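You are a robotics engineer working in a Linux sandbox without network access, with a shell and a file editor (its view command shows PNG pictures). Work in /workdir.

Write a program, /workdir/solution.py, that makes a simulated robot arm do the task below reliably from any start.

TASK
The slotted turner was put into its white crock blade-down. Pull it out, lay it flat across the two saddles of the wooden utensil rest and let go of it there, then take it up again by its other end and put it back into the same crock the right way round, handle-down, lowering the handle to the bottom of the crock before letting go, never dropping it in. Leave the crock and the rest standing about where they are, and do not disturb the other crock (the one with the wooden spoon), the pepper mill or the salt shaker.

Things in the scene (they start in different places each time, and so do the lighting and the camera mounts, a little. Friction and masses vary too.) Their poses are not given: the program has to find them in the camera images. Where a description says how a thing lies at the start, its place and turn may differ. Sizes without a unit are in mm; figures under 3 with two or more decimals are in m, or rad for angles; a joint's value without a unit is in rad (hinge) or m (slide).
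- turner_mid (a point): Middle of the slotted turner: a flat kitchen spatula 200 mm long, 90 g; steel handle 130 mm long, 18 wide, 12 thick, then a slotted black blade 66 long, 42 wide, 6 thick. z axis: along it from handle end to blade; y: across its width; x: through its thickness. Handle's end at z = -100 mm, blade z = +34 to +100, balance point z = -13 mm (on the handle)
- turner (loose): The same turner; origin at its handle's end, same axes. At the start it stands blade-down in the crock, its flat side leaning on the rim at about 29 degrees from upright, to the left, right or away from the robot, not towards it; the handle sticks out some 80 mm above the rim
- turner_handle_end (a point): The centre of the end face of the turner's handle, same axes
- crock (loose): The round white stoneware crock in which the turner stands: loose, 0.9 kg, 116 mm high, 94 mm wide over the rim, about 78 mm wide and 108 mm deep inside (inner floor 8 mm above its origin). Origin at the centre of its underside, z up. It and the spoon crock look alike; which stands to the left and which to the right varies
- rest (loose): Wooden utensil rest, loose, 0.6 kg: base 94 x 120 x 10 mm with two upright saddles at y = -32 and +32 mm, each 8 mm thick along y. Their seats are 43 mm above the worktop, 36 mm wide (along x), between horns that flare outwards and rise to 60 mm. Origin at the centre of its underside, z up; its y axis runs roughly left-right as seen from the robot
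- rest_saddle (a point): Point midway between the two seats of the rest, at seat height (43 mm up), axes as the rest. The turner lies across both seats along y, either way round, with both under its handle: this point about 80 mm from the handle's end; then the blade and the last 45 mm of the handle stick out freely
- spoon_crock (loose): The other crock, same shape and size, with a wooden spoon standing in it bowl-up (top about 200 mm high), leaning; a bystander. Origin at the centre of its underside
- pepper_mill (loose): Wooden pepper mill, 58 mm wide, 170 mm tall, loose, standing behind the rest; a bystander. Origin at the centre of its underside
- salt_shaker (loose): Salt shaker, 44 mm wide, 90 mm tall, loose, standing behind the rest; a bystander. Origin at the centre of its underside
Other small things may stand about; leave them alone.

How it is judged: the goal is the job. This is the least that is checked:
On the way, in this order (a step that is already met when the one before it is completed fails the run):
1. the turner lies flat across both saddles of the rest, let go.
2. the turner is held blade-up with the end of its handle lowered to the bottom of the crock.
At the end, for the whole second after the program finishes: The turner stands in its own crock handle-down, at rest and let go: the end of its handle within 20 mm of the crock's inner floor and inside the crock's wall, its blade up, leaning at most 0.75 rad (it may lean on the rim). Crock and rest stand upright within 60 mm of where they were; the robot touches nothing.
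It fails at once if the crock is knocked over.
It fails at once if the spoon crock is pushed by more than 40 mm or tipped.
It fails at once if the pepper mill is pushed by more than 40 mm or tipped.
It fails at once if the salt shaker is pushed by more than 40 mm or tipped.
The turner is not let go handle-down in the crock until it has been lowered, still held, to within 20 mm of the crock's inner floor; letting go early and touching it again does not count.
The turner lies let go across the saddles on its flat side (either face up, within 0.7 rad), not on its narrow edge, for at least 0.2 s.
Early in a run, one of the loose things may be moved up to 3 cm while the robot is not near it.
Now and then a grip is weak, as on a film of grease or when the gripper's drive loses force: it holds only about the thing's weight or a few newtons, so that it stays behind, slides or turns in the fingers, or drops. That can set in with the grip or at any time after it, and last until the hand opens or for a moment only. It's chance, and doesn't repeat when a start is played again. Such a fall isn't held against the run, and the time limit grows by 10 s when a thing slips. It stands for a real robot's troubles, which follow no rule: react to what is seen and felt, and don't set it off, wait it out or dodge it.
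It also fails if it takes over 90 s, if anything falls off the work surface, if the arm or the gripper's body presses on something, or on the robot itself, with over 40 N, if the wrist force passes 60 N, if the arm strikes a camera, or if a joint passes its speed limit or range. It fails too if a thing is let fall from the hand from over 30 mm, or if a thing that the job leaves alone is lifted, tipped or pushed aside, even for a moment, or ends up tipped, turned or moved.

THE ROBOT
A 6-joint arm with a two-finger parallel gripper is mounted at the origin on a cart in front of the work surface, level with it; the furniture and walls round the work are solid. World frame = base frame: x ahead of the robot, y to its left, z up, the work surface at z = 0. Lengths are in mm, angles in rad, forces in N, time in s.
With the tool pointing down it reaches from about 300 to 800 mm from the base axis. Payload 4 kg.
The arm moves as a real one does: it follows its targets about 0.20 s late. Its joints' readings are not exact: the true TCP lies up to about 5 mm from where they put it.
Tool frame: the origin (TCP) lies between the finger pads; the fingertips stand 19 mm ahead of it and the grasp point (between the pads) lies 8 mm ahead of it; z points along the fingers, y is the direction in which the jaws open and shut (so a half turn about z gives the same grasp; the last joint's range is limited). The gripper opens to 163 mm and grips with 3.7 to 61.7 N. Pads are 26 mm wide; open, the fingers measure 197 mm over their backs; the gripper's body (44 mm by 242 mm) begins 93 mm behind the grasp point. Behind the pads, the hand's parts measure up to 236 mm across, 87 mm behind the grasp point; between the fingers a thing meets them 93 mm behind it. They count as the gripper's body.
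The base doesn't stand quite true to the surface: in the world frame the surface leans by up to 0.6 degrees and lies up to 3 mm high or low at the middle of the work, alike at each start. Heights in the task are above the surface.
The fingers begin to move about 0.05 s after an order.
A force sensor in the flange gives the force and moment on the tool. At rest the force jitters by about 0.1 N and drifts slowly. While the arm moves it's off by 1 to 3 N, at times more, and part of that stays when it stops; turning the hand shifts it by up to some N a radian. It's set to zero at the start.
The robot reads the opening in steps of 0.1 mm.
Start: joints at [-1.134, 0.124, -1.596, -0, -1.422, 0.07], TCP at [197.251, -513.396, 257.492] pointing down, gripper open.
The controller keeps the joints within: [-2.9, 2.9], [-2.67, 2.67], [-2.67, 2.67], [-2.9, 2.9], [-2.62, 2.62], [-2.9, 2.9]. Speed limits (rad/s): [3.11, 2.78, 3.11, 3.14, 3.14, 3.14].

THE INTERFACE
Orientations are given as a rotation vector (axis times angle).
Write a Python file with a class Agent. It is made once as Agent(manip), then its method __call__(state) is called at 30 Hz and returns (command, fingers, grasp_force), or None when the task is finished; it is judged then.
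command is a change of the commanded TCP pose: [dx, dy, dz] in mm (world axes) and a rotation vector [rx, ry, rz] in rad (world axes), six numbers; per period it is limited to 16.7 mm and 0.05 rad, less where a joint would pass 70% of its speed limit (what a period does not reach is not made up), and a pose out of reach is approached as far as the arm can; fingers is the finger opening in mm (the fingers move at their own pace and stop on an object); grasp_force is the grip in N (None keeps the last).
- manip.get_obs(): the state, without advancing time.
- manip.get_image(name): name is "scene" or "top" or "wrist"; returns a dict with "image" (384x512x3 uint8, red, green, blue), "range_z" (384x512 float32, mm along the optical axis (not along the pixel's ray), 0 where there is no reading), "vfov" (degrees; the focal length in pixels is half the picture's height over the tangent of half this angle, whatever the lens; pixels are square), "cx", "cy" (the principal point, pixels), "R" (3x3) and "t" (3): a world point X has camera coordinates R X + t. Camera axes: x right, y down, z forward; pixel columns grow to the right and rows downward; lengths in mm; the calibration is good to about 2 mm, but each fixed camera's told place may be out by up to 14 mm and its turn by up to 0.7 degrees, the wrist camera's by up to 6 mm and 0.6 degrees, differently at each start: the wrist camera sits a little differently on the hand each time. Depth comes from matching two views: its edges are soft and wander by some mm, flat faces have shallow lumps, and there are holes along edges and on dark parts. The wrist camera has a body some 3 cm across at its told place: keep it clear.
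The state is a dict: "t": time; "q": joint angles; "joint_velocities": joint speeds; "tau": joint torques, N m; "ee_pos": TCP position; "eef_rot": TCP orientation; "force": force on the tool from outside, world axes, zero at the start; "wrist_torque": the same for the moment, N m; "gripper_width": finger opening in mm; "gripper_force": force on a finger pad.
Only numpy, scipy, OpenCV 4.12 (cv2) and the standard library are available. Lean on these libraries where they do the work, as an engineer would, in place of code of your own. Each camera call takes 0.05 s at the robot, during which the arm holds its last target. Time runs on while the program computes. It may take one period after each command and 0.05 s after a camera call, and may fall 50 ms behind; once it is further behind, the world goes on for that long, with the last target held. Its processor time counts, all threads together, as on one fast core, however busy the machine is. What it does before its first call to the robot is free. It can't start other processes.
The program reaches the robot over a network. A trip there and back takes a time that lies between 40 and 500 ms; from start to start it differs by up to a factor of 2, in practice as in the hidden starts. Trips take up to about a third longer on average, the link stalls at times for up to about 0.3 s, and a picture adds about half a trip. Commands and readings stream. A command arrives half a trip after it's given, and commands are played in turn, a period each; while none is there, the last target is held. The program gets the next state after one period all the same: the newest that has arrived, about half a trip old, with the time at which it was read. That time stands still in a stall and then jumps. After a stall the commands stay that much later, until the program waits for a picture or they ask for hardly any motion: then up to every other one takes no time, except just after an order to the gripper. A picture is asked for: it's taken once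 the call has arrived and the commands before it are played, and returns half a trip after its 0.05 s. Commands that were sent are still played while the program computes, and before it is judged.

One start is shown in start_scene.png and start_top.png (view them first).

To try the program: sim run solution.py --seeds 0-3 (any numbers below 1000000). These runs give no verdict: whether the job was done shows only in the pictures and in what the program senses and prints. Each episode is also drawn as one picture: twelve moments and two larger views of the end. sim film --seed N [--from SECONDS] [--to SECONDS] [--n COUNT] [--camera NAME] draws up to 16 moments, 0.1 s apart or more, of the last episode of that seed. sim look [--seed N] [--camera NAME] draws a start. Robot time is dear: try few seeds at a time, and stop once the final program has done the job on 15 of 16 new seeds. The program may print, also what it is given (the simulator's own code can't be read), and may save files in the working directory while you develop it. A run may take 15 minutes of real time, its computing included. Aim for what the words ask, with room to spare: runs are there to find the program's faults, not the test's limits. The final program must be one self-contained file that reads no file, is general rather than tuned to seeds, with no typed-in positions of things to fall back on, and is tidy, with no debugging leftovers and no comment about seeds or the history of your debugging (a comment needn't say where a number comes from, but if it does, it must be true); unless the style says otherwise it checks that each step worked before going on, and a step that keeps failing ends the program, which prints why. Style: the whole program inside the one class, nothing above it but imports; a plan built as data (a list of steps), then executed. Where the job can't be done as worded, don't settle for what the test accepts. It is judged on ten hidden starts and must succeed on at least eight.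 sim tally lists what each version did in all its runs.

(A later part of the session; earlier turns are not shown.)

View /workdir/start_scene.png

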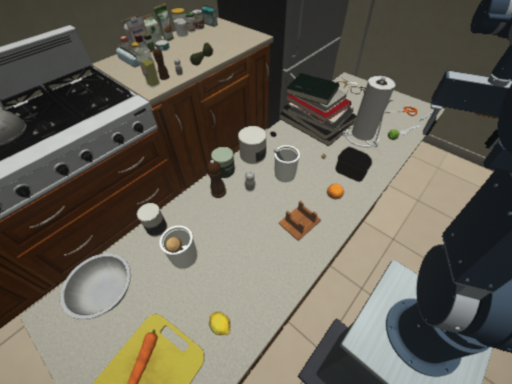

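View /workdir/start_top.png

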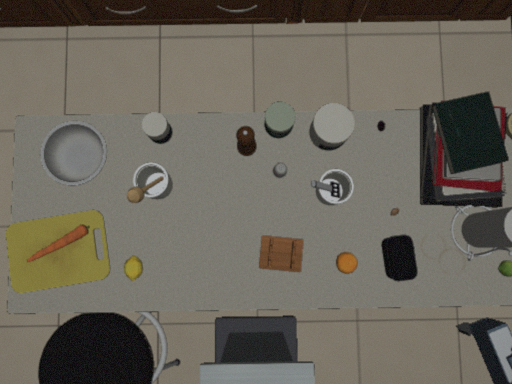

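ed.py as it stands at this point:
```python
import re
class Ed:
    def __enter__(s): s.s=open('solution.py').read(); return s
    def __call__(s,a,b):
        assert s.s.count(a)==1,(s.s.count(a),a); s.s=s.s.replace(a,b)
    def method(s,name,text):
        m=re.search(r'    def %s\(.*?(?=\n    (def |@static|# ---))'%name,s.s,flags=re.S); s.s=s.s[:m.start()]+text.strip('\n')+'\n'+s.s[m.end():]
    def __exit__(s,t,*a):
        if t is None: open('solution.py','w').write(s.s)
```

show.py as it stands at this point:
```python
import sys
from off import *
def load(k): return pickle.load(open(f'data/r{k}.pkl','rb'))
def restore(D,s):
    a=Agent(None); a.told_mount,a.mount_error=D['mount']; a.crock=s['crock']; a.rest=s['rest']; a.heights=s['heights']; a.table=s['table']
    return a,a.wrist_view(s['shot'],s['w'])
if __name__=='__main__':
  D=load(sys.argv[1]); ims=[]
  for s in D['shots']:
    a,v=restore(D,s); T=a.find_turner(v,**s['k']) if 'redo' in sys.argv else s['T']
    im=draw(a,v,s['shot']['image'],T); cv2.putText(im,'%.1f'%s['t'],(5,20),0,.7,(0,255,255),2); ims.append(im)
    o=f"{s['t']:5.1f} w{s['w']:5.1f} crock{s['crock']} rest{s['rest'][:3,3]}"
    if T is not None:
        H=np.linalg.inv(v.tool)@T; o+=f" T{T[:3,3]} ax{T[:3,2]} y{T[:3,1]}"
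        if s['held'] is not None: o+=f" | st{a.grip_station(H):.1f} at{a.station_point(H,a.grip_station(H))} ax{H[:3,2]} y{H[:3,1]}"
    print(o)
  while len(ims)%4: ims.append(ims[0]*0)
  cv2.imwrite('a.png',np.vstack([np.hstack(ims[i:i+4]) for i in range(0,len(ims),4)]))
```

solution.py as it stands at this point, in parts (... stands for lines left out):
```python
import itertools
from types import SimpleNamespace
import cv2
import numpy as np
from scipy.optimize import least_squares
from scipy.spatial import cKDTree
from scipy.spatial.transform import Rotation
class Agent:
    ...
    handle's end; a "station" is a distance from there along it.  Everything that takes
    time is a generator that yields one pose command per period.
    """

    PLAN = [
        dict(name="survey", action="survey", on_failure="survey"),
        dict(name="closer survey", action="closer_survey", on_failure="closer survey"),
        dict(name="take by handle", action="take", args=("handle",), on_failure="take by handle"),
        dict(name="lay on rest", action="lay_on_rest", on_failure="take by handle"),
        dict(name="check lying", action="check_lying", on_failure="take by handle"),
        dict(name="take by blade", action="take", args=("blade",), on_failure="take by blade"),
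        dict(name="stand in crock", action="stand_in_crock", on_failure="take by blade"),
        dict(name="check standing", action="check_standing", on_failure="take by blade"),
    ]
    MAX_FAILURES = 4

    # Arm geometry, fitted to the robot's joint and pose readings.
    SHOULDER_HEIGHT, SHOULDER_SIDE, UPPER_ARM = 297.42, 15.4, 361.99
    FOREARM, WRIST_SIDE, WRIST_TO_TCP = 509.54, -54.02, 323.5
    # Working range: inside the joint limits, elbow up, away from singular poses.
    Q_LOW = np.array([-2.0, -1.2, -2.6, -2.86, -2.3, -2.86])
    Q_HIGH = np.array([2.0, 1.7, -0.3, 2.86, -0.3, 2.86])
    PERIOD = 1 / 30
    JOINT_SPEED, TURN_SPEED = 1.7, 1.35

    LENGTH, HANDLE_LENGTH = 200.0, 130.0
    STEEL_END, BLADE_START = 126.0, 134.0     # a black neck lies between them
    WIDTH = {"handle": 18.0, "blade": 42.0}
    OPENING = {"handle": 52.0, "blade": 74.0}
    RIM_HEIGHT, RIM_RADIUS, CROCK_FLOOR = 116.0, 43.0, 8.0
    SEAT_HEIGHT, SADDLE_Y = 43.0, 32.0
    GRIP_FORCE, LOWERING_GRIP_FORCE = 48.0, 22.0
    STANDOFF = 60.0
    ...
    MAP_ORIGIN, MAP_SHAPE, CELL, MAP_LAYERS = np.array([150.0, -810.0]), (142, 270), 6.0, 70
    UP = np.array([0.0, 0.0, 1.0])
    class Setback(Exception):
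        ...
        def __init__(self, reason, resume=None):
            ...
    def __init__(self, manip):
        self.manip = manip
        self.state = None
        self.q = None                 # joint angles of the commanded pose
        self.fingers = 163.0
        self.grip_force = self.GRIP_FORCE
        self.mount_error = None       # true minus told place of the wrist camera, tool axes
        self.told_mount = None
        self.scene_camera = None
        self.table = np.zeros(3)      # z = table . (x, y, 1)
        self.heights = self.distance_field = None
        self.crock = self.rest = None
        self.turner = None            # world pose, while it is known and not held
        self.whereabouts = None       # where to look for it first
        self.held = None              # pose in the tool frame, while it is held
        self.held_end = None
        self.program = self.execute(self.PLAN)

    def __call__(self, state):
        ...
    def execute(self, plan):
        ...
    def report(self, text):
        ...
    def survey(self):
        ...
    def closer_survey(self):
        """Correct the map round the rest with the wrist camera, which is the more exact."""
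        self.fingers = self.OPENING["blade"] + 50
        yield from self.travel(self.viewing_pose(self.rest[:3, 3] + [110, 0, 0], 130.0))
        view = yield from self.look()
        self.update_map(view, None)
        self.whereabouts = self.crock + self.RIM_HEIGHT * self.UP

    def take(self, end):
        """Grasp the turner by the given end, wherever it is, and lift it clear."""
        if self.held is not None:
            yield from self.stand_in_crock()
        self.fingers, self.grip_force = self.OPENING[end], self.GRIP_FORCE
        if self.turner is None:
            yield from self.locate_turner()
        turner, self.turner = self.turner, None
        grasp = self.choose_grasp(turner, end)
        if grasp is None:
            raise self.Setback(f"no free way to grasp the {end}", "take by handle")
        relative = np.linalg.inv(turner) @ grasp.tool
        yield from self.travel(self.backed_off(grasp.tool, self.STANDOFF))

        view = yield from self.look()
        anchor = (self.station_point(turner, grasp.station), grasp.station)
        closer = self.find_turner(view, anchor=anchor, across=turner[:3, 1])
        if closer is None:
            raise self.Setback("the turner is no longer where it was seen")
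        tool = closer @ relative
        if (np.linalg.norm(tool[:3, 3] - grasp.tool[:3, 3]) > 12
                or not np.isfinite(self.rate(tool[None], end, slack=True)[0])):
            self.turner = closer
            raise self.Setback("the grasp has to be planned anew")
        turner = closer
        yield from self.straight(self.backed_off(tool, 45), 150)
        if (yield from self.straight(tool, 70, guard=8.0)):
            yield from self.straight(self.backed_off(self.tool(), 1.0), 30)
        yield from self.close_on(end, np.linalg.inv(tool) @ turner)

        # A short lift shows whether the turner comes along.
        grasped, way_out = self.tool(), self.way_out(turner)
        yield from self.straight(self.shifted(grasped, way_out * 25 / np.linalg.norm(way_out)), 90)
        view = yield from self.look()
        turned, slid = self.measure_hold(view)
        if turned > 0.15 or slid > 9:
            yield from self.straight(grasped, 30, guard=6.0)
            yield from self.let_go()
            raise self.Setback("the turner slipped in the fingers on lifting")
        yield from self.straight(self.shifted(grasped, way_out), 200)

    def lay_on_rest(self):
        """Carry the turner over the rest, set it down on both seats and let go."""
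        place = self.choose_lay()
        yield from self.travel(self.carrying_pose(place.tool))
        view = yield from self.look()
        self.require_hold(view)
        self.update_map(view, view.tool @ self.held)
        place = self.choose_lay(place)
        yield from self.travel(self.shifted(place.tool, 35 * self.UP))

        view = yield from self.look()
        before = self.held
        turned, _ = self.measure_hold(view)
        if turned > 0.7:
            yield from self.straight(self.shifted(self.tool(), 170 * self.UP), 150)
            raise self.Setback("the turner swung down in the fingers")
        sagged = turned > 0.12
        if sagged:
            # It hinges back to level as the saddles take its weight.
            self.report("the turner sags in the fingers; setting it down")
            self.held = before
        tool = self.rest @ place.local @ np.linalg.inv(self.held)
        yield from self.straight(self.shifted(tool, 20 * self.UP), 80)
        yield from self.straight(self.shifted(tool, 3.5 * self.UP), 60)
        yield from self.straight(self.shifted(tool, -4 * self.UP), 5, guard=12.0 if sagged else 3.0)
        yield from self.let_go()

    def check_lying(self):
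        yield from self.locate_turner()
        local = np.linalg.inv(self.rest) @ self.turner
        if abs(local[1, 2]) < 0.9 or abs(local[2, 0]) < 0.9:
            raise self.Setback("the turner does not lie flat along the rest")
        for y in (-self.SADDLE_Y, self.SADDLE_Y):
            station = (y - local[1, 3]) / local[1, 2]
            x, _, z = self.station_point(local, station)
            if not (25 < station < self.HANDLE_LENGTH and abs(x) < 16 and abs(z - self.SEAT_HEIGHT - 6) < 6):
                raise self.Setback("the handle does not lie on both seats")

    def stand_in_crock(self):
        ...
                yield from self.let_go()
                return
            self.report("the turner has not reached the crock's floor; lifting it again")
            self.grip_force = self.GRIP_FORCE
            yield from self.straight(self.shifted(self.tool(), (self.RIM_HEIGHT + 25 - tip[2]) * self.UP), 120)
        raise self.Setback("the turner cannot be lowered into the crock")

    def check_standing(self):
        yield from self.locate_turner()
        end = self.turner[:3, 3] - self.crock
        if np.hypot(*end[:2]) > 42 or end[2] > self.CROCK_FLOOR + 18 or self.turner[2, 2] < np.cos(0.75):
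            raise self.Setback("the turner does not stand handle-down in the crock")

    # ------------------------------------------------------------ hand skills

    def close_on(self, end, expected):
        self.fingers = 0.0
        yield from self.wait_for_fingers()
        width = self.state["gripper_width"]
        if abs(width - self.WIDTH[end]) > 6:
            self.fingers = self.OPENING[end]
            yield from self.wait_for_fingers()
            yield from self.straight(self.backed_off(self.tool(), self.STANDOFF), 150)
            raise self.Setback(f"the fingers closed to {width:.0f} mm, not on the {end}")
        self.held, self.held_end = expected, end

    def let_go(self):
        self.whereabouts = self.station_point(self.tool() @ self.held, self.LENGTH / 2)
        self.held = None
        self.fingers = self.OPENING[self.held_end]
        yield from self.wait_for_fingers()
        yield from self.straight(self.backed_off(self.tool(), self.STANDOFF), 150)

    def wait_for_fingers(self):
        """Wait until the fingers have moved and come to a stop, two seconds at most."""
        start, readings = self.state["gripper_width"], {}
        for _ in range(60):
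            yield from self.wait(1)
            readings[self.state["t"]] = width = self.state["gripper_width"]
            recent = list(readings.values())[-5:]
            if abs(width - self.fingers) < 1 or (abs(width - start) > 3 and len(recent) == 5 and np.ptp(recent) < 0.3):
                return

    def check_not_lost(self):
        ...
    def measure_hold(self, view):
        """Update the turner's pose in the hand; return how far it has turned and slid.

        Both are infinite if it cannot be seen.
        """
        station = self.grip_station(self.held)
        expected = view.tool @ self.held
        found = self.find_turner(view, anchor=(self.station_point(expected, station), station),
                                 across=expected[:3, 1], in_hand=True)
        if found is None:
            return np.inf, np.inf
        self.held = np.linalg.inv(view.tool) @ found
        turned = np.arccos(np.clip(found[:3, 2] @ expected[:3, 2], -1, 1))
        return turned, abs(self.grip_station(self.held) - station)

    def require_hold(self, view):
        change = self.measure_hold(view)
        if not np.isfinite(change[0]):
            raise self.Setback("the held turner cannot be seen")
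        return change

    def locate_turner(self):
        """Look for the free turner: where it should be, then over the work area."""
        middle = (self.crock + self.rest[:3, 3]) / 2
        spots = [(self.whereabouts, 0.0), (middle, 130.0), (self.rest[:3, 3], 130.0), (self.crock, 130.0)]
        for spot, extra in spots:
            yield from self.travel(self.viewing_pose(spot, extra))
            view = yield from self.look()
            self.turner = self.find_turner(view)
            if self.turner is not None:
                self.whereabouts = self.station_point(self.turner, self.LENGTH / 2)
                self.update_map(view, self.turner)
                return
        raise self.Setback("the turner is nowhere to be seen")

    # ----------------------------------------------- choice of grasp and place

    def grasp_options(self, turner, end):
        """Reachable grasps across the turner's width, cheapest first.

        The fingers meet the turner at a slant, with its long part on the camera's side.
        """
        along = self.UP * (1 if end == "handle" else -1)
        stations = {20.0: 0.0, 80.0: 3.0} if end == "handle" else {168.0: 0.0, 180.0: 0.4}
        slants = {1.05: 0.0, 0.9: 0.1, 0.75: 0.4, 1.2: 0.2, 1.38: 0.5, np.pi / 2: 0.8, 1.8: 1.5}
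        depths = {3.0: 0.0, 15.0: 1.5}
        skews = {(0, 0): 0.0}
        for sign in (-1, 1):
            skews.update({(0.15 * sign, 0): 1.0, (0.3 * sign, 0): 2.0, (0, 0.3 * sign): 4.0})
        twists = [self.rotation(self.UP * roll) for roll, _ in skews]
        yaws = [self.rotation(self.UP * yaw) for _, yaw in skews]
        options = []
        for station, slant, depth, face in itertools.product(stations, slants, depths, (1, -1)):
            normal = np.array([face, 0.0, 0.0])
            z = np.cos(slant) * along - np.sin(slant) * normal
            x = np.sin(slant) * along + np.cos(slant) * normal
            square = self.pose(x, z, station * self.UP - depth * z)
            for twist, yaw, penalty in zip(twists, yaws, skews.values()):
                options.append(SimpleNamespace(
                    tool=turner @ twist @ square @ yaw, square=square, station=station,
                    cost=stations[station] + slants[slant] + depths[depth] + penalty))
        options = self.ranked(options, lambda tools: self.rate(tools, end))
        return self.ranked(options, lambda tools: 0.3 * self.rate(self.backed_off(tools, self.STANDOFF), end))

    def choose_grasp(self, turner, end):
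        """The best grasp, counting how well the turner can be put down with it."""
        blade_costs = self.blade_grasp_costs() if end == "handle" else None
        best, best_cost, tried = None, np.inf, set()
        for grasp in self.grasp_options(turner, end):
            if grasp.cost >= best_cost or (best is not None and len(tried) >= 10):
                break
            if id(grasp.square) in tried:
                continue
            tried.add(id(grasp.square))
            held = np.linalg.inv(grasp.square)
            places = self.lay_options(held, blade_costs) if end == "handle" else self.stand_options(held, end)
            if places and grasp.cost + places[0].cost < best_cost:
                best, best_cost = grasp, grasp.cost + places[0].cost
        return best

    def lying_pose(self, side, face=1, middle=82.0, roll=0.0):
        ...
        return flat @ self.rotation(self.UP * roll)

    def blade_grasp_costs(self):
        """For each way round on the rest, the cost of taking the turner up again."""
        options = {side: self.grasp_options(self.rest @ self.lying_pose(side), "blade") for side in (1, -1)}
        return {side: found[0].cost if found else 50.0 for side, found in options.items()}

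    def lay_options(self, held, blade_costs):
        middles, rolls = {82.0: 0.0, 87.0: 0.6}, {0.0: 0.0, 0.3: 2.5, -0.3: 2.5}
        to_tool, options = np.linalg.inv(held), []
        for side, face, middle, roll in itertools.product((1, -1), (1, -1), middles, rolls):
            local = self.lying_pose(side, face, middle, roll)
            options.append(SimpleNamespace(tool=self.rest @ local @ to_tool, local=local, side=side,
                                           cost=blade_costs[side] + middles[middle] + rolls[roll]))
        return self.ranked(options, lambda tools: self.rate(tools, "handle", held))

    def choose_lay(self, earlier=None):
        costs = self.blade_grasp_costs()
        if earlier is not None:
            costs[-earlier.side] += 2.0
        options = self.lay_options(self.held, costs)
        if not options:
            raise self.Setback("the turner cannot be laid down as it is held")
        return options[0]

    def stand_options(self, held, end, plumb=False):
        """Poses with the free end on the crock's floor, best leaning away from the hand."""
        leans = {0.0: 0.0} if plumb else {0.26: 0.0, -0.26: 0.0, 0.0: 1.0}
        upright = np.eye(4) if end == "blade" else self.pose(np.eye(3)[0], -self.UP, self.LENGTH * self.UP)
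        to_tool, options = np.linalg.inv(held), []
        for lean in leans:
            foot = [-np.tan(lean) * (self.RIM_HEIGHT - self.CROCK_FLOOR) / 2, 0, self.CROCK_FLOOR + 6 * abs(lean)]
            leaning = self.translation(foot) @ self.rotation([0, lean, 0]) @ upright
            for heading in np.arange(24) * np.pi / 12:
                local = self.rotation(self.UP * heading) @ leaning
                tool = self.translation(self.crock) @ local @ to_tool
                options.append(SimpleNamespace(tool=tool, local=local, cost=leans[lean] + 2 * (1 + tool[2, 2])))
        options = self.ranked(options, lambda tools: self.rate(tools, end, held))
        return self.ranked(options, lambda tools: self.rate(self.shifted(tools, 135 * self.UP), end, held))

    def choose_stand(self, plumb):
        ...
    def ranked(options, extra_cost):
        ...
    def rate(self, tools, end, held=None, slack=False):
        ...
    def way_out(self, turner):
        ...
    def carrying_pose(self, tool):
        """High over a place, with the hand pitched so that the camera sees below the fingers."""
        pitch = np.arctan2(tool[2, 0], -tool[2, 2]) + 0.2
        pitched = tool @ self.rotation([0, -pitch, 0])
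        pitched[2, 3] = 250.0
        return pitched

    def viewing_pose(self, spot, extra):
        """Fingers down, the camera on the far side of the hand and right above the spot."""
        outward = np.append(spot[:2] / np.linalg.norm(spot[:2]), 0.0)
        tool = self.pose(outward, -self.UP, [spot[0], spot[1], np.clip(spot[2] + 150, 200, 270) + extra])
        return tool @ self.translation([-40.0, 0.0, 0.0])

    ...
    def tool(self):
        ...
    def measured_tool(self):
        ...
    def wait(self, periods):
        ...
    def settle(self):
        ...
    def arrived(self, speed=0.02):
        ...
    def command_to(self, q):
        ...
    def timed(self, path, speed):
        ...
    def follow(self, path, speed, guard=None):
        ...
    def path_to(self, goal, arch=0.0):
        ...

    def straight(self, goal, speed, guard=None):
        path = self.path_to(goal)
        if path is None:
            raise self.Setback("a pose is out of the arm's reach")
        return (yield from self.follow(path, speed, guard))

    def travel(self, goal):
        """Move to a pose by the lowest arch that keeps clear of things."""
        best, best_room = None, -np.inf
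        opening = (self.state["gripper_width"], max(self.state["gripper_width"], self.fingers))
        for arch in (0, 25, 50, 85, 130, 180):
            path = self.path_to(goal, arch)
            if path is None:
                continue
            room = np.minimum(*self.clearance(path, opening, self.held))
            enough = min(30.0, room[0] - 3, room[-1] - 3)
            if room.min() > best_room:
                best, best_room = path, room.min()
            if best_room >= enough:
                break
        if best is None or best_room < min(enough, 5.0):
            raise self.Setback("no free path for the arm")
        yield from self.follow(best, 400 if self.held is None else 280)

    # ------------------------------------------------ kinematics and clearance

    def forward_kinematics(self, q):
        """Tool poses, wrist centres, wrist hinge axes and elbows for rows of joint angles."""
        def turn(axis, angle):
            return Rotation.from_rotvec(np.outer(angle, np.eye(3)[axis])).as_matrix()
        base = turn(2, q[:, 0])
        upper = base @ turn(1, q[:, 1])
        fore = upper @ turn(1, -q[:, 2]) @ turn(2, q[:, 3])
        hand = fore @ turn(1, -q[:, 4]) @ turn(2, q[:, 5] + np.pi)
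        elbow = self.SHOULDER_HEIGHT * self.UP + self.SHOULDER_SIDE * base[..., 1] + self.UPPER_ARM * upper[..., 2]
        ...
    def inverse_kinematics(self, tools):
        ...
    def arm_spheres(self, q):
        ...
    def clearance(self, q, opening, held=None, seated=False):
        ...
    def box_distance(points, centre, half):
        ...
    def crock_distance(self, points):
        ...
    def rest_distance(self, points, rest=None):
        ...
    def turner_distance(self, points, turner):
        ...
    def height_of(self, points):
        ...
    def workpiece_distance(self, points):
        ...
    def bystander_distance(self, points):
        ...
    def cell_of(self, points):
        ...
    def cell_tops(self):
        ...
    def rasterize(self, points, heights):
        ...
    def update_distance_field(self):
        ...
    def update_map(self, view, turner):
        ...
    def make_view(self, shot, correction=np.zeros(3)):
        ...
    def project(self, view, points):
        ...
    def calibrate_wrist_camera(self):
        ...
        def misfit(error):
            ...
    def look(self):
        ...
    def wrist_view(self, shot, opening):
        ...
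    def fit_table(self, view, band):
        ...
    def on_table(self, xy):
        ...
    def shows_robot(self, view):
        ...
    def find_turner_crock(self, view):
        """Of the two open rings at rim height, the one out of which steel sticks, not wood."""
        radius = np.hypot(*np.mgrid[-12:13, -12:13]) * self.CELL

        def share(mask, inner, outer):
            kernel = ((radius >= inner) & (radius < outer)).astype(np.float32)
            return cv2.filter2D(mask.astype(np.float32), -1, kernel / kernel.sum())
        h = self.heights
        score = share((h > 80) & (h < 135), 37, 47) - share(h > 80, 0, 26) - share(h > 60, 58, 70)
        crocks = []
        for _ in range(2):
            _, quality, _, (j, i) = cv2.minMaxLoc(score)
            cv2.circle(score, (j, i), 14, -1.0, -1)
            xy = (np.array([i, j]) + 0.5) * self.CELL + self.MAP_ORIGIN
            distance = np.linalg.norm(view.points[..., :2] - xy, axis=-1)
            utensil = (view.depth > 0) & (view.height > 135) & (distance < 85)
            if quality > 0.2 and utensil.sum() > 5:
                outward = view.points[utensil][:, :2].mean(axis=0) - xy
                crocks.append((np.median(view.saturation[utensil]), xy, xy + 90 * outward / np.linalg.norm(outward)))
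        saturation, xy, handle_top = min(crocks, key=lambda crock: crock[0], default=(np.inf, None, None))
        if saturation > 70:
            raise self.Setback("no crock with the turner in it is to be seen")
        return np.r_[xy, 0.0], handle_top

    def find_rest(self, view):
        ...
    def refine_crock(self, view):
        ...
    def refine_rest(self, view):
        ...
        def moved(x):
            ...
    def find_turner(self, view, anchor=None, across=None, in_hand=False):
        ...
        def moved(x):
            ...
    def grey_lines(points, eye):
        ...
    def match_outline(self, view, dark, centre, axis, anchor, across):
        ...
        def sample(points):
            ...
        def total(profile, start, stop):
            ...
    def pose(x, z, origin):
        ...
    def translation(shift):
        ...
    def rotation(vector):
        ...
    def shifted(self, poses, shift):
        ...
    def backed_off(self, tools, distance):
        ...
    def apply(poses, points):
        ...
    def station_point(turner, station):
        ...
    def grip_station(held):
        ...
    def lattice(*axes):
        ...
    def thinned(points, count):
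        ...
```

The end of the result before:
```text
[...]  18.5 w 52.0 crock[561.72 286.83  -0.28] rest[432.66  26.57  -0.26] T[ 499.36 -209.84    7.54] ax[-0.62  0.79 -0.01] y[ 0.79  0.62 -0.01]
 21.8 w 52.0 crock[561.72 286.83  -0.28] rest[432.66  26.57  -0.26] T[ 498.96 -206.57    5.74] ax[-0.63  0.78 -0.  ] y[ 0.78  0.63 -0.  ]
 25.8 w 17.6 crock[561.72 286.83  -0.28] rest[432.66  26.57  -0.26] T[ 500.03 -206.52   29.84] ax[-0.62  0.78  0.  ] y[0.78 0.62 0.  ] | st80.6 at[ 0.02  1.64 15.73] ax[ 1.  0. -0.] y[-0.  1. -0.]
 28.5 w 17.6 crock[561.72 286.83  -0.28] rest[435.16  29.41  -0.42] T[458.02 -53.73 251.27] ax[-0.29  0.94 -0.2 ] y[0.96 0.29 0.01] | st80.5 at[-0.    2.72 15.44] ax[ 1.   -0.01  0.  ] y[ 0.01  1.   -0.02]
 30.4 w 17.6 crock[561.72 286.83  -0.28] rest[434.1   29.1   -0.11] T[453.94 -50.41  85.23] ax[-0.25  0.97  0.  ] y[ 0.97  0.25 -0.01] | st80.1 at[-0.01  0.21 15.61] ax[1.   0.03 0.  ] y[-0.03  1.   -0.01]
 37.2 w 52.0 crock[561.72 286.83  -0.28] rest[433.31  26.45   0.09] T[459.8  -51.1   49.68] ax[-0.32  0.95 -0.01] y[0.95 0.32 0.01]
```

```bash
cd /workdir; python3 - <<'E'
from ed import *
with Ed() as r:
    r("""        self.held = None              # pose""","""        self.just_let_go = False      # so that it should be in view as the hand stands
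        self.held = None              # pose""")
    r("""    def check_lying(self):
""","""    def check_lying(self):
        self.just_let_go = False      # the view from above also maps the blade's side
""")
    r("""    def check_standing(self):
""","""    def check_standing(self):
        yield from self.retreat()
""")
    r("""            self.fingers = self.OPENING[end]
            yield from self.wait_for_fingers()
            yield from self.straight(self.backed_off(self.tool(), self.STANDOFF), 150)
            raise self.Setback(f"the fingers closed to {width:.0f} mm, not on the {end}")
        self.held, self.held_end = expected, end
""","""            yield from self.let_go()
            raise self.Setback(f"the fingers closed to {width:.0f} mm, not on the {end}")
""")
    r("""        width = self.state["gripper_width"]
        if abs(width - self.WIDTH""","""        self.held, self.held_end = expected, end
        width = self.state["gripper_width"]
        if abs(width - self.WIDTH""")
    r("""        self.held = None
        self.fingers = self.OPENING[self.held_end]
        yield from self.wait_for_fingers()
        yield from self.straight(self.backed_off(self.tool(), self.STANDOFF), 150)
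""","""        self.held, self.just_let_go = None, True
        self.fingers = self.OPENING[self.held_end]
        yield from self.wait_for_fingers()
        yield from self.retreat()

    def retreat(self):
        \"\"\"Draw the hand back along its fingers or, where the arm cannot, upwards.\"\"\"
        goal = self.backed_off(self.tool(), self.STANDOFF)
        if self.path_to(goal) is None:
            goal = self.shifted(self.tool(), self.STANDOFF * self.UP)
        yield from self.straight(goal, 150)
""")
    r.method('locate_turner','''
    def locate_turner(self):
        """Look for the free turner: where it should be, from the side, then over the work area."""
        beside = self.whereabouts - [0, 140 * np.sign(self.whereabouts[1]), 0]
        middle = self.rest[:3, 3] + [60, 0, 0]
        viewpoints = [self.viewing_pose(self.whereabouts), self.viewing_pose(beside, 40.0)]
        viewpoints += [self.viewing_pose(middle + offset, 130.0)
                       for offset in ([0, 0, 0], [-30, 250, 0], [130, 0, 0], [-30, -250, 0])]
        if self.just_let_go:
            viewpoints.insert(0, None)
        self.just_let_go = False
        for viewpoint in viewpoints:
            if viewpoint is not None:
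                yield from self.travel(viewpoint)
            view = yield from self.look()
            self.turner = self.find_turner(view)
            if self.turner is not None:
                self.whereabouts = self.station_point(self.turner, self.LENGTH / 2)
                self.update_map(view, self.turner)
                return
        raise self.Setback("the turner is nowhere to be seen")
''')
    r("def viewing_pose(self, spot, extra):","def viewing_pose(self, spot, extra=0.0):")
    r("""        yield from self.travel(self.carrying_pose(place.tool))
        view = yield from self.look()
        self.require_hold(view)
        self.update_map(view, view.tool @ self.held)
        place = self.choose_lay(place)
""","""        for _ in range(2):
            yield from self.travel(self.carrying_pose(place.tool))
            view = yield from self.look()
            self.require_hold(view)
            self.update_map(view, view.tool @ self.held)
            side, place = place.side, self.choose_lay(place)
            if place.side == side:
                break
""")
    r("costs[-earlier.side] += 2.0","costs[-earlier.side] += 4.0")
E
cat > ksim.py <<'E'
# kinematic dry run of the planner with ideal sensing
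from show import *
from types import SimpleNamespace as NS
from multiprocessing import Pool
import collections
D=load('634527'); S=D['shots'][0]
class K(Agent):
    def report(s,t): s.msgs.append(t)
    def wait_for_fingers(s):
        if s.fingers==0: s.G=np.linalg.inv(s.tool())@s.T; s.state['gripper_width']=18 if s.grip_station(s.G)<130 else 42; s.grasps.append((round(s.grip_station(s.G)),round(np.degrees(np.arccos(s.G[2,2]*(1 if s.state['gripper_width']==18 else -1))))))
        else:
            if s.G is not None:
                s.T=s.tool()@s.G
                l=np.linalg.inv(s.rest)@s.T
                if abs(l[2,3]-49)<12 and abs(l[2,2])<.1: s.T=s.rest@s.lying_pose(int(np.sign(l[1,2])),1,abs(l[1,3]))
            s.G=None; s.state['gripper_width']=s.fingers
        s.state['t']+=.5; return; yield
    def follow(s,path,speed,guard=None):
        qs=s.timed(path,speed); s.state['t']+=len(qs)/30+(.4 if guard else 0)
        s.maxv=max(s.maxv,abs(np.diff(qs,axis=0)).max()*30 if len(qs)>1 else 0)
        if s.G is None: s.state['gripper_width']=s.fingers
        f,b=s.clearance(path,(s.state['gripper_width'],)*2,s.G,seated=True); s.minb=min(s.minb,b.min()); s.minf=min(s.minf,f.min())
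        s.q=path[-1]; return False; yield
    def look(s):
        s.state['t']+=.9; return NS(tool=s.tool()); yield
    def update_map(s,*a): pass
    def find_turner(s,v,**k): return s.T if s.G is None else s.tool()@s.G
def make(seed):
    r=np.random.default_rng(seed); a=K(None); a.msgs=[]; a.grasps=[]; a.G=None; a.maxv=0; a.minb=a.minf=99
    a.told_mount=D['mount'][0]; a.scene_camera=np.array([240,420,800.]); a.state=dict(t=3.6,gripper_width=124)
    a.heights=S['heights'].copy(); c=a.cell_tops()[...,:2]; a.heights[(c[...,0]<725)&(c[...,0]>300)&(abs(c[...,1])<345)]=0; a.heights[np.linalg.norm(c-[760,20],axis=-1)<50]=0
    def disc(p,rad,h): m=np.linalg.norm(c-p,axis=-1)<rad; a.heights[m]=np.maximum(a.heights[m],h)
    sg=r.choice([-1,1]); a.crock=np.array([r.uniform(560,675),sg*r.uniform(172,292),0]); sp=np.array([r.uniform(560,660),-sg*r.uniform(172,292)])
    a.rest=a.translation([r.uniform(420,530),r.uniform(-55,60),0])@a.rotation([0,0,r.uniform(-.45,.45)])
    disc(sp,48,116); az=r.uniform(0,6.28); u=np.array([np.cos(az),np.sin(az)]); disc(sp+66*u,24,205); disc(sp+45*u,15,150)
    disc([r.uniform(700,780),r.uniform(-20,90)],30,170); disc([r.uniform(680,740),r.uniform(-90,-20)],23,90); disc([r.uniform(390,460),r.uniform(-310,-220)],33,65); disc([r.uniform(350,450),r.uniform(260,340)],33,55)
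    a.update_distance_field(); a.q=a.inverse_kinematics(a.viewing_pose(a.rest[:3,3]+[110,0,0],130)[None])[0]
    return a,r
def run(x):
    seed,mode=x; a,r=make(seed); plan=a.PLAN[2:]
    if mode=='start':
        az=r.uniform(-1.95,1.95); d=np.array([np.cos(az),np.sin(az),0]); z=-.49*d-.872*a.UP; z/=np.linalg.norm(z); y=np.cross(d,a.UP)
        a.T=a.pose(np.cross(y,z),z,a.crock+73*d+184*a.UP); info=round(az,2)
    else:
        while 1:
            u=r.uniform(); p=a.crock*u+a.rest[:3,3]*(1-u)+np.r_[r.normal(0,50,2),6]; az=r.uniform(0,6.28); z=np.array([np.cos(az),np.sin(az),0])
            a.T=a.pose(a.UP,z,p-87*z); P=a.apply(a.T,a.lattice([0],[-15,15],np.linspace(0,200,15)))
            if min(a.crock_distance(P).min(),a.rest_distance(P).min(),a.bystander_distance(P).min())>3 and np.hypot(*(p-a.crock)[:2])>50: break
        info=(p.round().tolist(),round(az,2))
    a.whereabouts=a.station_point(a.T,100); a.fingers=52
    if mode=='drop2':
        g=a.execute; plan=plan[3:]+[dict(name='end',action='end',on_failure='end')]+plan[:3]+[dict(name='j',action='j',on_failure='j')]
        def end(): raise StopAsyncIteration; yield
        def j(): raise a.Setback('jump','take by blade'); yield
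        a.end=end; a.j=j
    t=time.process_time()
    try: list(a.execute(plan))
    except StopAsyncIteration: pass
    bad=[m for m in a.msgs if 'failed' in m and 'jump' not in m]
    return seed,"'check standing' done" in a.msgs,round(a.state['t']),bad,a.grasps,info,round(a.minb),round(a.minf,1),round(a.maxv,2),round(time.process_time()-t,1)
if __name__=='__main__':
    mode,n=sys.argv[1],int(sys.argv[2])
    R=Pool(4).map(run,[(i,mode) for i in range(n)])
    print(mode,'ok',sum(r[1] for r in R),'/',n,'tmax',max(r[2] for r in R),'minb',sorted(r[6] for r in R)[:6],'minf',sorted(r[7] for r in R)[:6],'v',max(r[8] for r in R),'cpu',max(r[9] for r in R))
    print(collections.Counter(g for r in R for g in r[4]).most_common(14))
    print(collections.Counter(m for r in R for m in set(r[3])))
    for r in [r for r in R if not r[1] or (mode=='start' and r[3])][:12]: print(r[0],r[1],r[2],r[3][:2],r[4:])
E
export OMP_NUM_THREADS=1 OPENBLAS_NUM_THREADS=1; python3 ksim.py start 200;python3 ksim.py drop1 120;python3 ksim.py drop2 120
```

```text
start ok 199 / 200 tmax 59 minb [-10, 6, 10, 11, 17, 18] minf [np.float64(6.5), np.float64(6.8), np.float64(6.8), np.float64(6.8), np.float64(6.8), np.float64(6.8)] v 1.7 cpu 1.2
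[((170, 52), 113), ((19, 60), 113), ((169, 60), 47), ((19, 69), 40), ((19, 79), 19), ((20, 90), 17), ((169, 69), 15), ((21, 103), 12), ((169, 79), 11), ((168, 90), 8), ((181, 60), 2), ((182, 52), 1), ((191, 43), 1), ((182, 43), 1)]
Counter({"'take by handle' failed: a pose is out of the arm's reach": 2, "'take by handle' failed: no free way to grasp the handle": 1})
80 True 59 ["'take by handle' failed: a pose is out of the arm's reach"] ([(21, 103), (19, 60), (169, 60)], 0.32, -10, np.float64(6.8), np.float64(1.69), 1.2)
131 False 10 ["'take by handle' failed: no free way to grasp the handle", "'take by handle' failed: no free way to grasp the handle"] ([], -1.57, 50, 99, np.float64(0.63), 0.9)
192 True 59 ["'take by handle' failed: a pose is out of the arm's reach"] ([(19, 69), (19, 69), (169, 69)], 0.19, 28, np.float64(8.1), np.float64(1.69), 1.1)
drop1 ok 86 / 120 tmax 59 minb [-2, 4, 4, 5, 8, 9] minf [np.float64(1.5), np.float64(2.0), np.float64(2.0), np.float64(2.0), np.float64(2.0), np.float64(2.0)] v 1.7 cpu 1.3
[((20, 90), 69), ((170, 52), 61), ((80, 90), 23), ((169, 60), 20), ((169, 69), 3), ((19, 79), 1), ((181, 60), 1), ((168, 90), 1)]
Counter({"'take by handle' failed: no free way to grasp the handle": 28, "'lay on rest' failed: the turner cannot be laid down as it is held": 6, "'take by handle' failed: no free way to the crock": 6, "'lay on rest' failed: no free path for the arm": 1})
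9 False 12 ["'lay on rest' failed: the turner cannot be laid down as it is held", "'take by handle' failed: no free way to the crock"] ([(80, 90)], ([501.0, -65.0, 6.0], 5.54), 44, np.float64(2.0), np.float64(1.37), 0.4)
11 False 12 ["'lay on rest' failed: the turner cannot be laid down as it is held", "'take by handle' failed: no free way to the crock"] ([(80, 90)], ([636.0, -25.0, 6.0], 4.66), 9, np.float64(2.0), np.float64(1.36), 0.3)
19 False 10 ["'take by handle' failed: no free way to grasp the handle", "'take by handle' failed: no free way to grasp the handle"] ([], ([628.0, 148.0, 6.0], 2.85), 50, np.float64(77.7), np.float64(0.53), 0.5)
23 False 10 ["'take by handle' failed: no free way to grasp the handle", "'take by handle' failed: no free way to grasp the handle"] ([], ([581.0, -125.0, 6.0], 3.4), 50, np.float64(86.6), np.float64(0.75), 0.5)
27 False 10 ["'take by handle' failed: no free way to grasp the handle", "'take by handle' failed: no free way to grasp the handle"] ([], ([539.0, -153.0, 6.0], 4.06), 50, np.float64(82.7), np.float64(0.83), 0.6)
30 False 10 ["'take by handle' failed: no free way to grasp the handle", "'take by handle' failed: no free way to grasp the handle"] ([], ([629.0, -77.0, 6.0], 5.19), 50, np.float64(65.6), np.float64(0.59), 0.6)
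32 False 10 ["'take by handle' failed: no free way to grasp the handle", "'take by handle' failed: no free way to grasp the handle"] ([], ([699.0, 151.0, 6.0], 0.29), 50, np.float64(65.0), np.float64(0.61), 0.6)
37 False 10 ["'take by handle' failed: no free way to grasp the handle", "'take by handle' failed: no free way to grasp the handle"] ([], ([540.0, -184.0, 6.0], 3.98), 50, np.float64(98.5), np.float64(0.65), 0.6)
42 False 10 ["'take by handle' failed: no free way to grasp the handle", "'take by handle' failed: no free way to grasp the handle"] ([], ([691.0, -198.0, 6.0], 2.05), 50, np.float64(66.8), np.float64(0.52), 0.6)
43 False 10 ["'take by handle' failed: no free way to grasp the handle", "'take by handle' failed: no free way to grasp the handle"] ([], ([525.0, 117.0, 6.0], 5.41), 50, np.float64(70.0), np.float64(0.6), 0.6)
44 False 10 ["'take by handle' failed: no free way to grasp the handle", "'take by handle' failed: no free way to grasp the handle"] ([], ([565.0, 52.0, 6.0], 6.14), 50, 99, np.float64(0.81), 0.5)
46 False 10 ["'take by handle' failed: no free way to grasp the handle", "'take by handle' failed: no free way to grasp the handle"] ([], ([564.0, 138.0, 6.0], 6.09), 50, np.float64(65.0), np.float64(0.52), 0.6)
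drop2 ok 115 / 120 tmax 45 minb [-36, -20, -14, -13, -10, -9] minf [np.float64(-3.3), np.float64(1.0), np.float64(1.9), np.float64(2.0), np.float64(2.0), np.float64(2.0)] v 1.7 cpu 1.0
[((168, 90), 54), ((20, 90), 29), ((180, 90), 25), ((170, 52), 24), ((169, 60), 10), ((80, 90), 8), ((169, 69), 2)]
Counter({"'take by blade' failed: no free way to grasp the blade": 41, "'take by handle' failed: no free way to grasp the handle": 4, "'take by handle' failed: no free way to the crock": 1, "'lay on rest' failed: the turner cannot be laid down as it is held": 1})
30 False 11 ["'take by blade' failed: no free way to grasp the blade", "'take by handle' failed: no free way to grasp the handle"] ([], ([629.0, -77.0, 6.0], 5.19), 50, np.float64(65.0), np.float64(0.59), 0.6)
32 False 12 ["'take by blade' failed: no free way to grasp the blade", "'take by handle' failed: no free way to grasp the handle"] ([], ([699.0, 151.0, 6.0], 0.29), 50, np.float64(65.0), np.float64(0.61), 0.6)
48 False 12 ["'take by blade' failed: no free way to grasp the blade", "'take by handle' failed: no free way to grasp the handle"] ([], ([651.0, -141.0, 6.0], 0.13), 50, np.float64(65.0), np.float64(0.46), 0.5)
65 False 14 ["'take by blade' failed: no free way to grasp the blade", "'lay on rest' failed: the turner cannot be laid down as it is held"] ([(80, 90)], ([552.0, -120.0, 6.0], 1.14), 8, np.float64(2.0), np.float64(1.35), 0.4)
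69 False 12 ["'take by blade' failed: no free way to grasp the blade", "'take by handle' failed: no free way to grasp the handle"] ([], ([551.0, -89.0, 6.0], 3.02), 50, 99, np.float64(0.9), 0.6)
```

```bash
cd /workdir; python3 - <<'E'
from ed import *
with Ed() as r:
    r.method('grasp_options','''
    def grasp_options(self, turner, end, awkward=False):
        """Reachable grasps across the turner's width, cheapest first.

        The fingers meet it at a slant, its long part on the camera's side.  Awkward grasps,
        for a fallen turner, may pinch it with the fingertips and near its balance point.
        """
        # (station, direction of the part on the camera's side): cost
        holds = {(21.0, 1): 0.0} if end == "handle" else {(168.0, -1): 0.0, (180.0, -1): 0.4}
        slants = {1.05: 0.0, 0.9: 0.1, 0.75: 0.4, 1.2: 0.2, 1.38: 0.5, np.pi / 2: 0.8, 1.8: 1.5}
        skews = {(0, 0): 0.0, (0.15, 0): 1.0, (-0.15, 0): 1.0, (0.3, 0): 2.0, (-0.3, 0): 2.0}
        if awkward:
            skews.update({(0, 0.3): 4.0, (0, -0.3): 4.0})
            if end == "handle":
                holds.update({(station, way): cost for way in (1, -1)
                              for station, cost in ((82.0, 0.5), (70.0, 1.5), (97.0, 1.5))})
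                slants.update({1.95: 1.5, 2.1: 2.0})
        twists = [(self.rotation(self.UP * roll), self.rotation(self.UP * yaw)) for roll, yaw in skews]
        options = []
        for (station, way), slant, face in itertools.product(holds, slants, (1, -1)):
            normal = np.array([face, 0.0, 0.0])
            z = np.cos(slant) * way * self.UP - np.sin(slant) * normal
            x = np.sin(slant) * way * self.UP + np.cos(slant) * normal
            depths = {3.0: 0.0}
            lean = abs(np.cos(slant))
            if awkward and lean < (0.55 if abs(station - self.BALANCE) < 20 else 0.1):
                # The fingers' lowest corner reaches 4 mm below the turner's axis.
                depths[19 - (4 - 13 * lean) / np.sin(slant)] = 1.5 + 8 * lean
            for depth in depths:
                square = self.pose(x, z, station * self.UP - depth * z)
                cost = holds[station, way] + slants[slant] + depths[depth]
                options += [SimpleNamespace(tool=turner @ roll @ square @ yaw, square=square, station=station,
                                            cost=cost + penalty)
                            for (roll, yaw), penalty in zip(twists, skews.values())]
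        way_out = self.way_out(turner)
        options = self.ranked(options, lambda tools: self.rate(tools, end))
        options = self.ranked(options, lambda tools: 0.3 * self.rate(self.shifted(tools, way_out), end))
        return self.ranked(options, lambda tools: 0.3 * self.rate(self.backed_off(tools, self.STANDOFF), end))
''')
    r("""        for grasp in self.grasp_options(turner, end):
""","""        for grasp in self.grasp_options(turner, end, awkward):
""")
    r("def choose_grasp(self, turner, end):","def choose_grasp(self, turner, end, awkward):")
    r("grasp = self.choose_grasp(turner, end)","grasp = self.choose_grasp(turner, end, False) or self.choose_grasp(turner, end, True)")
    r("LENGTH, HANDLE_LENGTH = 200.0, 130.0","LENGTH, HANDLE_LENGTH, BALANCE = 200.0, 130.0, 87.0")
    r("{82.0: 0.0, 87.0: 0.6}","{82.0: 0.0, 87.0: 0.6, 76.0: 0.6}")
s=open('ksim.py').read()
s=s.replace("s.G=np.linalg.inv(s.tool())@s.T;","s.G=np.linalg.inv(s.tool())@s.T; s.align();")
s=s.replace("    def follow(","""    def align(s):
        G=s.G; st=s.grip_station(G); p=s.station_point(G,st); z=G[:3,2]*[1,0,1]; z/=np.linalg.norm(z); y=np.array([0,np.sign(G[1,1]),0]); s.G=s.pose(np.cross(y,z),z,p*[1,0,1]-st*z)
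    def follow(""")
s=s.replace("(s.state['gripper_width'],)*2,s.G,seated=True); s.minb=min(s.minb,b.min())","(s.state['gripper_width'],)*2,None,seated=True); s.minb=min(s.minb,b.min())")
s=s.replace("(mode=='start' and r[3])","(mode=='start' and r[3]) or r[6]<3").replace("round(a.minf,1),round(a.maxv,2)","round(float(a.minf),1),round(float(a.maxv),2)")
open('ksim.py','w').write(s)
E
export OMP_NUM_THREADS=1 OPENBLAS_NUM_THREADS=1; python3 ksim.py start 200;python3 ksim.py drop1 120;python3 ksim.py drop2 120
```

```text
start ok 199 / 200 tmax 45 minb [6, 16, 18, 19, 19, 19] minf [2.1, 5.8, 5.8, 5.8, 5.8, 5.8] v 1.7 cpu 1.3
[((170, 52), 115), ((20, 60), 106), ((169, 60), 49), ((20, 69), 43), ((21, 90), 19), ((20, 79), 18), ((169, 69), 14), ((22, 103), 13), ((169, 79), 9), ((168, 90), 8), ((181, 60), 2), ((182, 52), 1), ((182, 43), 1)]
Counter({"'take by handle' failed: no free way to grasp the handle": 1})
131 False 10 ["'take by handle' failed: no free way to grasp the handle", "'take by handle' failed: no free way to grasp the handle"] ([], -1.57, 50, 99.0, 0.63, 1.3)
drop1 ok 104 / 120 tmax 59 minb [8, 9, 9, 9, 9, 9] minf [-1.3, 1.1, 1.3, 1.6, 1.8, 2.0] v 1.7 cpu 1.2
[((21, 90), 80), ((170, 52), 76), ((82, 90), 22), ((169, 60), 20), ((169, 69), 7), ((93, 120), 6), ((85, 101), 4), ((89, 111), 4), ((97, 90), 2), ((79, 79), 1), ((70, 90), 1), ((104, 111), 1), ((20, 79), 1), ((181, 60), 1)]
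Counter({"'take by handle' failed: the turner slipped in the fingers on lifting": 18, "'take by handle' failed: no free way to grasp the handle": 16, "'lay on rest' failed: no free path for the arm": 1})
19 False 10 ["'take by handle' failed: no free way to grasp the handle", "'take by handle' failed: no free way to grasp the handle"] ([], ([628.0, 148.0, 6.0], 2.85), 50, 77.7, 0.53, 0.9)
23 False 10 ["'take by handle' failed: no free way to grasp the handle", "'take by handle' failed: no free way to grasp the handle"] ([], ([581.0, -125.0, 6.0], 3.4), 50, 86.6, 0.75, 0.8)
27 False 10 ["'take by handle' failed: no free way to grasp the handle", "'take by handle' failed: no free way to grasp the handle"] ([], ([539.0, -153.0, 6.0], 4.06), 50, 82.7, 0.83, 1.0)
32 False 10 ["'take by handle' failed: no free way to grasp the handle", "'take by handle' failed: no free way to grasp the handle"] ([], ([699.0, 151.0, 6.0], 0.29), 50, 65.0, 0.61, 0.9)
43 False 10 ["'take by handle' failed: no free way to grasp the handle", "'take by handle' failed: no free way to grasp the handle"] ([], ([525.0, 117.0, 6.0], 5.41), 50, 70.0, 0.6, 1.0)
44 False 10 ["'take by handle' failed: no free way to grasp the handle", "'take by handle' failed: no free way to grasp the handle"] ([], ([565.0, 52.0, 6.0], 6.14), 50, 99.0, 0.81, 0.9)
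46 False 10 ["'take by handle' failed: no free way to grasp the handle", "'take by handle' failed: no free way to grasp the handle"] ([], ([564.0, 138.0, 6.0], 6.09), 50, 65.0, 0.52, 1.0)
48 False 10 ["'take by handle' failed: no free way to grasp the handle", "'take by handle' failed: no free way to grasp the handle"] ([], ([651.0, -141.0, 6.0], 0.13), 50, 65.9, 0.46, 0.9)
64 False 10 ["'take by handle' failed: no free way to grasp the handle", "'take by handle' failed: no free way to grasp the handle"] ([], ([638.0, 255.0, 6.0], 2.91), 50, 65.0, 0.69, 1.0)
66 False 10 ["'take by handle' failed: no free way to grasp the handle", "'take by handle' failed: no free way to grasp the handle"] ([], ([597.0, 108.0, 6.0], 2.88), 50, 81.2, 0.62, 1.0)
68 False 10 ["'take by handle' failed: no free way to grasp the handle", "'take by handle' failed: no free way to grasp the handle"] ([], ([628.0, -145.0, 6.0], 3.2), 50, 87.6, 0.53, 1.0)
80 False 10 ["'take by handle' failed: no free way to grasp the handle", "'take by handle' failed: no free way to grasp the handle"] ([], ([604.0, 73.0, 6.0], 3.6), 50, 68.9, 0.6, 0.9)
drop2 ok 118 / 120 tmax 50 minb [-36, -22, -20, -14, -13, -10] minf [1.0, 1.6, 1.9, 2.0, 2.0, 2.0] v 1.7 cpu 1.2
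[((168, 90), 67), ((180, 90), 35), ((21, 90), 29), ((170, 52), 26), ((169, 60), 11), ((82, 90), 8), ((169, 69), 2), ((85, 101), 1), ((79, 79), 1), ((93, 120), 1), ((70, 90), 1)]
Counter({"'take by blade' failed: no free way to grasp the blade": 41, "'take by blade' failed: the turner slipped in the fingers on lifting": 23, "'take by handle' failed: the turner slipped in the fingers on lifting": 2, "'take by handle' failed: no free way to grasp the handle": 2})
1 True 23 [] ([(168, 90)], ([605.0, -147.0, 6.0], 1.01), -7, 2.0, 1.41, 0.2)
7 True 32 ["'take by blade' failed: the turner slipped in the fingers on lifting"] ([(168, 90), (168, 90)], ([538.0, 134.0, 6.0], 1.35), -6, 2.0, 1.44, 0.3)
11 True 23 [] ([(180, 90)], ([636.0, -25.0, 6.0], 4.66), -8, 2.0, 1.43, 0.3)
24 True 31 ["'take by blade' failed: the turner slipped in the fingers on lifting"] ([(180, 90), (180, 90)], ([526.0, -91.0, 6.0], 4.04), -9, 2.0, 1.55, 0.3)
32 False 12 ["'take by blade' failed: no free way to grasp the blade", "'take by handle' failed: no free way to grasp the handle"] ([], ([699.0, 151.0, 6.0], 0.29), 50, 65.0, 0.61, 0.9)
34 True 30 ["'take by blade' failed: the turner slipped in the fingers on lifting"] ([(180, 90), (180, 90)], ([625.0, -93.0, 6.0], 3.66), -36, 2.0, 1.18, 0.3)
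37 True 23 [] ([(168, 90)], ([540.0, -184.0, 6.0], 3.98), -1, 2.0, 1.46, 0.2)
48 False 12 ["'take by blade' failed: no free way to grasp the blade", "'take by handle' failed: no free way to grasp the handle"] ([], ([651.0, -141.0, 6.0], 0.13), 50, 65.0, 0.46, 0.9)
56 True 22 [] ([(168, 90)], ([523.0, -76.0, 6.0], 3.82), -14, 2.0, 1.49, 0.2)
68 True 31 ["'take by blade' failed: the turner slipped in the fingers on lifting"] ([(168, 90), (168, 90)], ([628.0, -145.0, 6.0], 3.2), -13, 2.0, 0.95, 0.3)
75 True 31 ["'take by blade' failed: the turner slipped in the fingers on lifting"] ([(180, 90), (180, 90)], ([626.0, 311.0, 6.0], 2.69), -22, 2.0, 1.45, 0.4)
79 True 22 [] ([(168, 90)], ([585.0, -63.0, 6.0], 3.64), -10, 1.9, 1.45, 0.2)
```

```bash
cd /workdir; python3 - <<'E'
from ed import *
with Ed() as r:
    r('''action="take", args=("handle",), on_failure="take by handle"),''','''action="take", args=("rest",), on_failure="take by handle"),''')
    r('''action="take", args=("blade",),''','''action="take", args=("crock",),''')
    r("""    MAX_FAILURES = 4
""","""    MAX_FAILURES = 4
    # By destination: the (end, awkward) kinds of grasp to try, the later ones for a fallen turner.
    GRASP_KINDS = {"rest": [("handle", False), ("handle", True), ("blade", True)],
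                   "crock": [("blade", False), ("blade", True)]}
""")
    r('''    def take(self, end):
        """Grasp the turner by the given end, wherever it is, and lift it clear."""''','''    def take(self, destination):
        """Grasp the turner, wherever it is, so that it can go to its destination; lift it clear."""''')
    r("""        self.fingers, self.grip_force = self.OPENING[end], self.GRIP_FORCE
""","""        self.fingers, self.grip_force = self.OPENING["blade"], self.GRIP_FORCE
""")
    r("""        grasp = self.choose_grasp(turner, end, False) or self.choose_grasp(turner, end, True)
        if grasp is None:
            raise self.Setback(f"no free way to grasp the {end}", "take by handle")
""","""        for end, awkward in self.GRASP_KINDS[destination]:
            grasp = self.choose_grasp(turner, end, awkward, destination)
            if grasp is not None:
                break
        else:
            raise self.Setback("no free way to grasp the turner", "take by handle")
        self.fingers = self.OPENING[end]
""")
    r("def choose_grasp(self, turner, end, awkward):","def choose_grasp(self, turner, end, awkward, destination):")
    r("""self.blade_grasp_costs() if end == "handle" else None""","""self.blade_grasp_costs() if destination == "rest" else None""")
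    r("""            places = self.lay_options(held, blade_costs) if end == "handle" else self.stand_options(held, end)
""","""            places = self.lay_options(held, end, blade_costs) if destination == "rest" else self.stand_options(held, end)
""")
    r("def lay_options(self, held, blade_costs):","def lay_options(self, held, end, blade_costs):")
    r("""self.rate(tools, "handle", held))""","""self.rate(tools, end, held))""")
    r("self.lay_options(self.held, costs)","self.lay_options(self.held, self.held_end, costs)")
    r('''how far it has turned and slid.
''','''how far it has swung between the pads and slid.
''')
    r("""        self.held = np.linalg.inv(view.tool) @ found
        turned = np.arccos(np.clip(found[:3, 2] @ expected[:3, 2], -1, 1))
        return turned, abs""","""        before, self.held = self.held, np.linalg.inv(view.tool) @ found
        turned = abs(np.angle(complex(*self.held[[0, 2], 2]) / complex(*before[[0, 2], 2])))
        return turned, abs""")
    r.method('retreat','''
    def retreat(self):
        """Draw the open hand back along its fingers or, where there is no room, more upwards."""
        tool = self.tool()
        ways = [upward * self.UP - (1 - upward) * tool[:3, 2] for upward in (0.0, 0.5, 1.0)]
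        goals = [self.shifted(tool, self.STANDOFF * way / np.linalg.norm(way)) for way in ways]
        yield from self.follow(self.clearest([self.path_to(goal) for goal in goals]), 150)
''')
    r.method('travel','''
    def travel(self, goal):
        """Move to a pose by the lowest arch that keeps clear of things."""
        path = self.clearest(self.path_to(goal, arch) for arch in (0, 25, 50, 85, 130, 180))
        yield from self.follow(path, 400 if self.held is None else 280)

    def clearest(self, paths):
        """The first path with ample room, or else the one with the most."""
        best, best_room = None, -np.inf
        opening = (self.state["gripper_width"], max(self.state["gripper_width"], self.fingers))
        for path in paths:
            if path is None:
                continue
            fine, broad = self.clearance(path, opening, self.held)
            # The path need be no further from the things handled than its ends are.
            room = min(broad.min() + max(25 - broad[0], 0), fine.min() + max(25 - min(fine[0], fine[-1]), 0) + 3)
            if room > best_room and min(fine.min() - min(fine[0], 0), broad.min() - min(broad[0], 3)) >= -1:
                best, best_room = path, room
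            if best_room >= 24.9:
                break
        if best is None:
            raise self.Setback("no free path for the arm")
        return best
''')
    r("""        return self.ranked(options, lambda tools: self.rate(self.shifted(tools, 135 * self.UP), end, held))""",
"""        options = self.ranked(options, lambda tools: 0.3 * self.rate(self.backed_off(tools, self.STANDOFF), end))
        return self.ranked(options, lambda tools: self.rate(self.shifted(tools, 135 * self.UP), end, held))""")
s=open('ksim.py').read()
s=s.replace("s.minb=min(s.minb,b.min())","s.minb=min(s.minb,b.min()); s.msgs+=['low %d at %d'%(b.min(),b.argmin())]*int(b.min()<3)")
s=s.replace("if 'failed' in m and","if ('failed' in m or 'low' in m) and")
open('ksim.py','w').write(s)
E
export OMP_NUM_THREADS=1 OPENBLAS_NUM_THREADS=1; python3 ksim.py start 300;python3 ksim.py drop1 120;python3 ksim.py drop2 120
python3 -c "
from ksim import *
a,r=make(131); print(a.crock,a.rest[:3,3],a.rest[:2,0],a.blade_grasp_costs())
az=r.uniform(-1.95,1.95); d=np.array([np.cos(az),np.sin(az),0]); z=-.49*d-.872*a.UP; z/=np.linalg.norm(z); y=np.cross(d,a.UP)
T=a.pose(np.cross(y,z),z,a.crock+73*d+184*a.UP)
for g in a.grasp_options(T,'handle')[:8]: print(g.cost,np.linalg.inv(g.square)[:3,2],a.inverse_kinematics(g.tool[None]))
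"
```

```text
start ok 299 / 300 tmax 45 minb [13, 16, 18, 20, 21, 24] minf [2.1, 5.8, 5.8, 5.8, 5.8, 5.8] v 1.7 cpu 1.8
[((170, 52), 171), ((20, 60), 159), ((169, 60), 72), ((20, 69), 59), ((21, 90), 36), ((20, 79), 26), ((169, 69), 21), ((22, 103), 19), ((169, 79), 14), ((168, 90), 12), ((170, 43), 3), ((181, 60), 2), ((182, 43), 2), ((182, 52), 1)]
Counter({"'take by handle' failed: no free way to grasp the turner": 1})
131 False 10 ["'take by handle' failed: no free way to grasp the turner", "'take by handle' failed: no free way to grasp the turner"] ([], -1.57, 50, 99.0, 0.63, 1.8)
drop1 ok 118 / 120 tmax 59 minb [8, 9, 9, 9, 9, 9] minf [-1.3, 1.1, 1.3, 1.6, 1.8, 2.0] v 1.7 cpu 1.3
[((170, 52), 81), ((21, 90), 62), ((169, 60), 23), ((82, 90), 22), ((169, 69), 10), ((168, 90), 8), ((180, 90), 6), ((93, 120), 6), ((85, 101), 4), ((89, 111), 4), ((169, 79), 3), ((97, 90), 2), ((79, 79), 1), ((70, 90), 1)]
Counter({"'take by handle' failed: no free way to grasp the turner": 2, "'lay on rest' failed: no free path for the arm": 1})
32 False 10 ["'take by handle' failed: no free way to grasp the turner", "'take by handle' failed: no free way to grasp the turner"] ([], ([699.0, 151.0, 6.0], 0.29), 50, 65.0, 0.61, 1.1)
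48 False 10 ["'take by handle' failed: no free way to grasp the turner", "'take by handle' failed: no free way to grasp the turner"] ([], ([651.0, -141.0, 6.0], 0.13), 50, 65.0, 0.46, 1.2)
drop2 ok 118 / 120 tmax 45 minb [8, 8, 9, 9, 9, 9] minf [1.0, 1.6, 1.9, 2.0, 2.0, 2.0] v 1.7 cpu 1.3
[((168, 90), 54), ((21, 90), 27), ((170, 52), 26), ((180, 90), 25), ((169, 60), 11), ((82, 90), 8), ((169, 69), 2), ((85, 101), 1), ((79, 79), 1), ((93, 120), 1), ((70, 90), 1)]
Counter({"'take by blade' failed: no free way to grasp the turner": 41, "'take by handle' failed: no free way to grasp the turner": 2})
32 False 12 ["'take by blade' failed: no free way to grasp the turner", "'take by handle' failed: no free way to grasp the turner"] ([], ([699.0, 151.0, 6.0], 0.29), 50, 65.0, 0.61, 1.2)
48 False 12 ["'take by blade' failed: no free way to grasp the turner", "'take by handle' failed: no free way to grasp the turner"] ([], ([651.0, -141.0, 6.0], 0.13), 50, 65.0, 0.46, 1.3)
[ 629.13 -235.88    0.  ] [528.41  47.64   0.  ] [1.   0.07] {1: 50.0, -1: np.float64(0.0)}
0.0 [ 0.87 -0.    0.5 ] [[-0.16  0.47 -1.51 -0.59 -1.14 -1.49]]
0.1 [ 0.78 -0.    0.62] [[-0.22  0.47 -1.44 -0.41 -1.17 -1.64]]
0.2 [ 0.93 -0.    0.36] [[-0.11  0.48 -1.57 -0.77 -1.14 -1.33]]
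0.4 [ 0.68 -0.    0.73] [[-0.28  0.5  -1.36 -0.24 -1.23 -1.78]]
0.5 [ 0.98 -0.    0.19] [[-0.05  0.51 -1.63 -0.97 -1.18 -1.15]]
0.8384253692626954 [ 1. -0.  0.] [[-0.01  0.58 -1.66 -1.16 -1.25 -0.98]]
1.0 [ 0.87 -0.    0.5 ] [[-0.15  0.58 -1.36 -0.57 -1.31 -1.43]]
1.0 [ 0.87 -0.    0.5 ] [[-0.18  0.36 -1.65 -0.61 -0.97 -1.55]]
```

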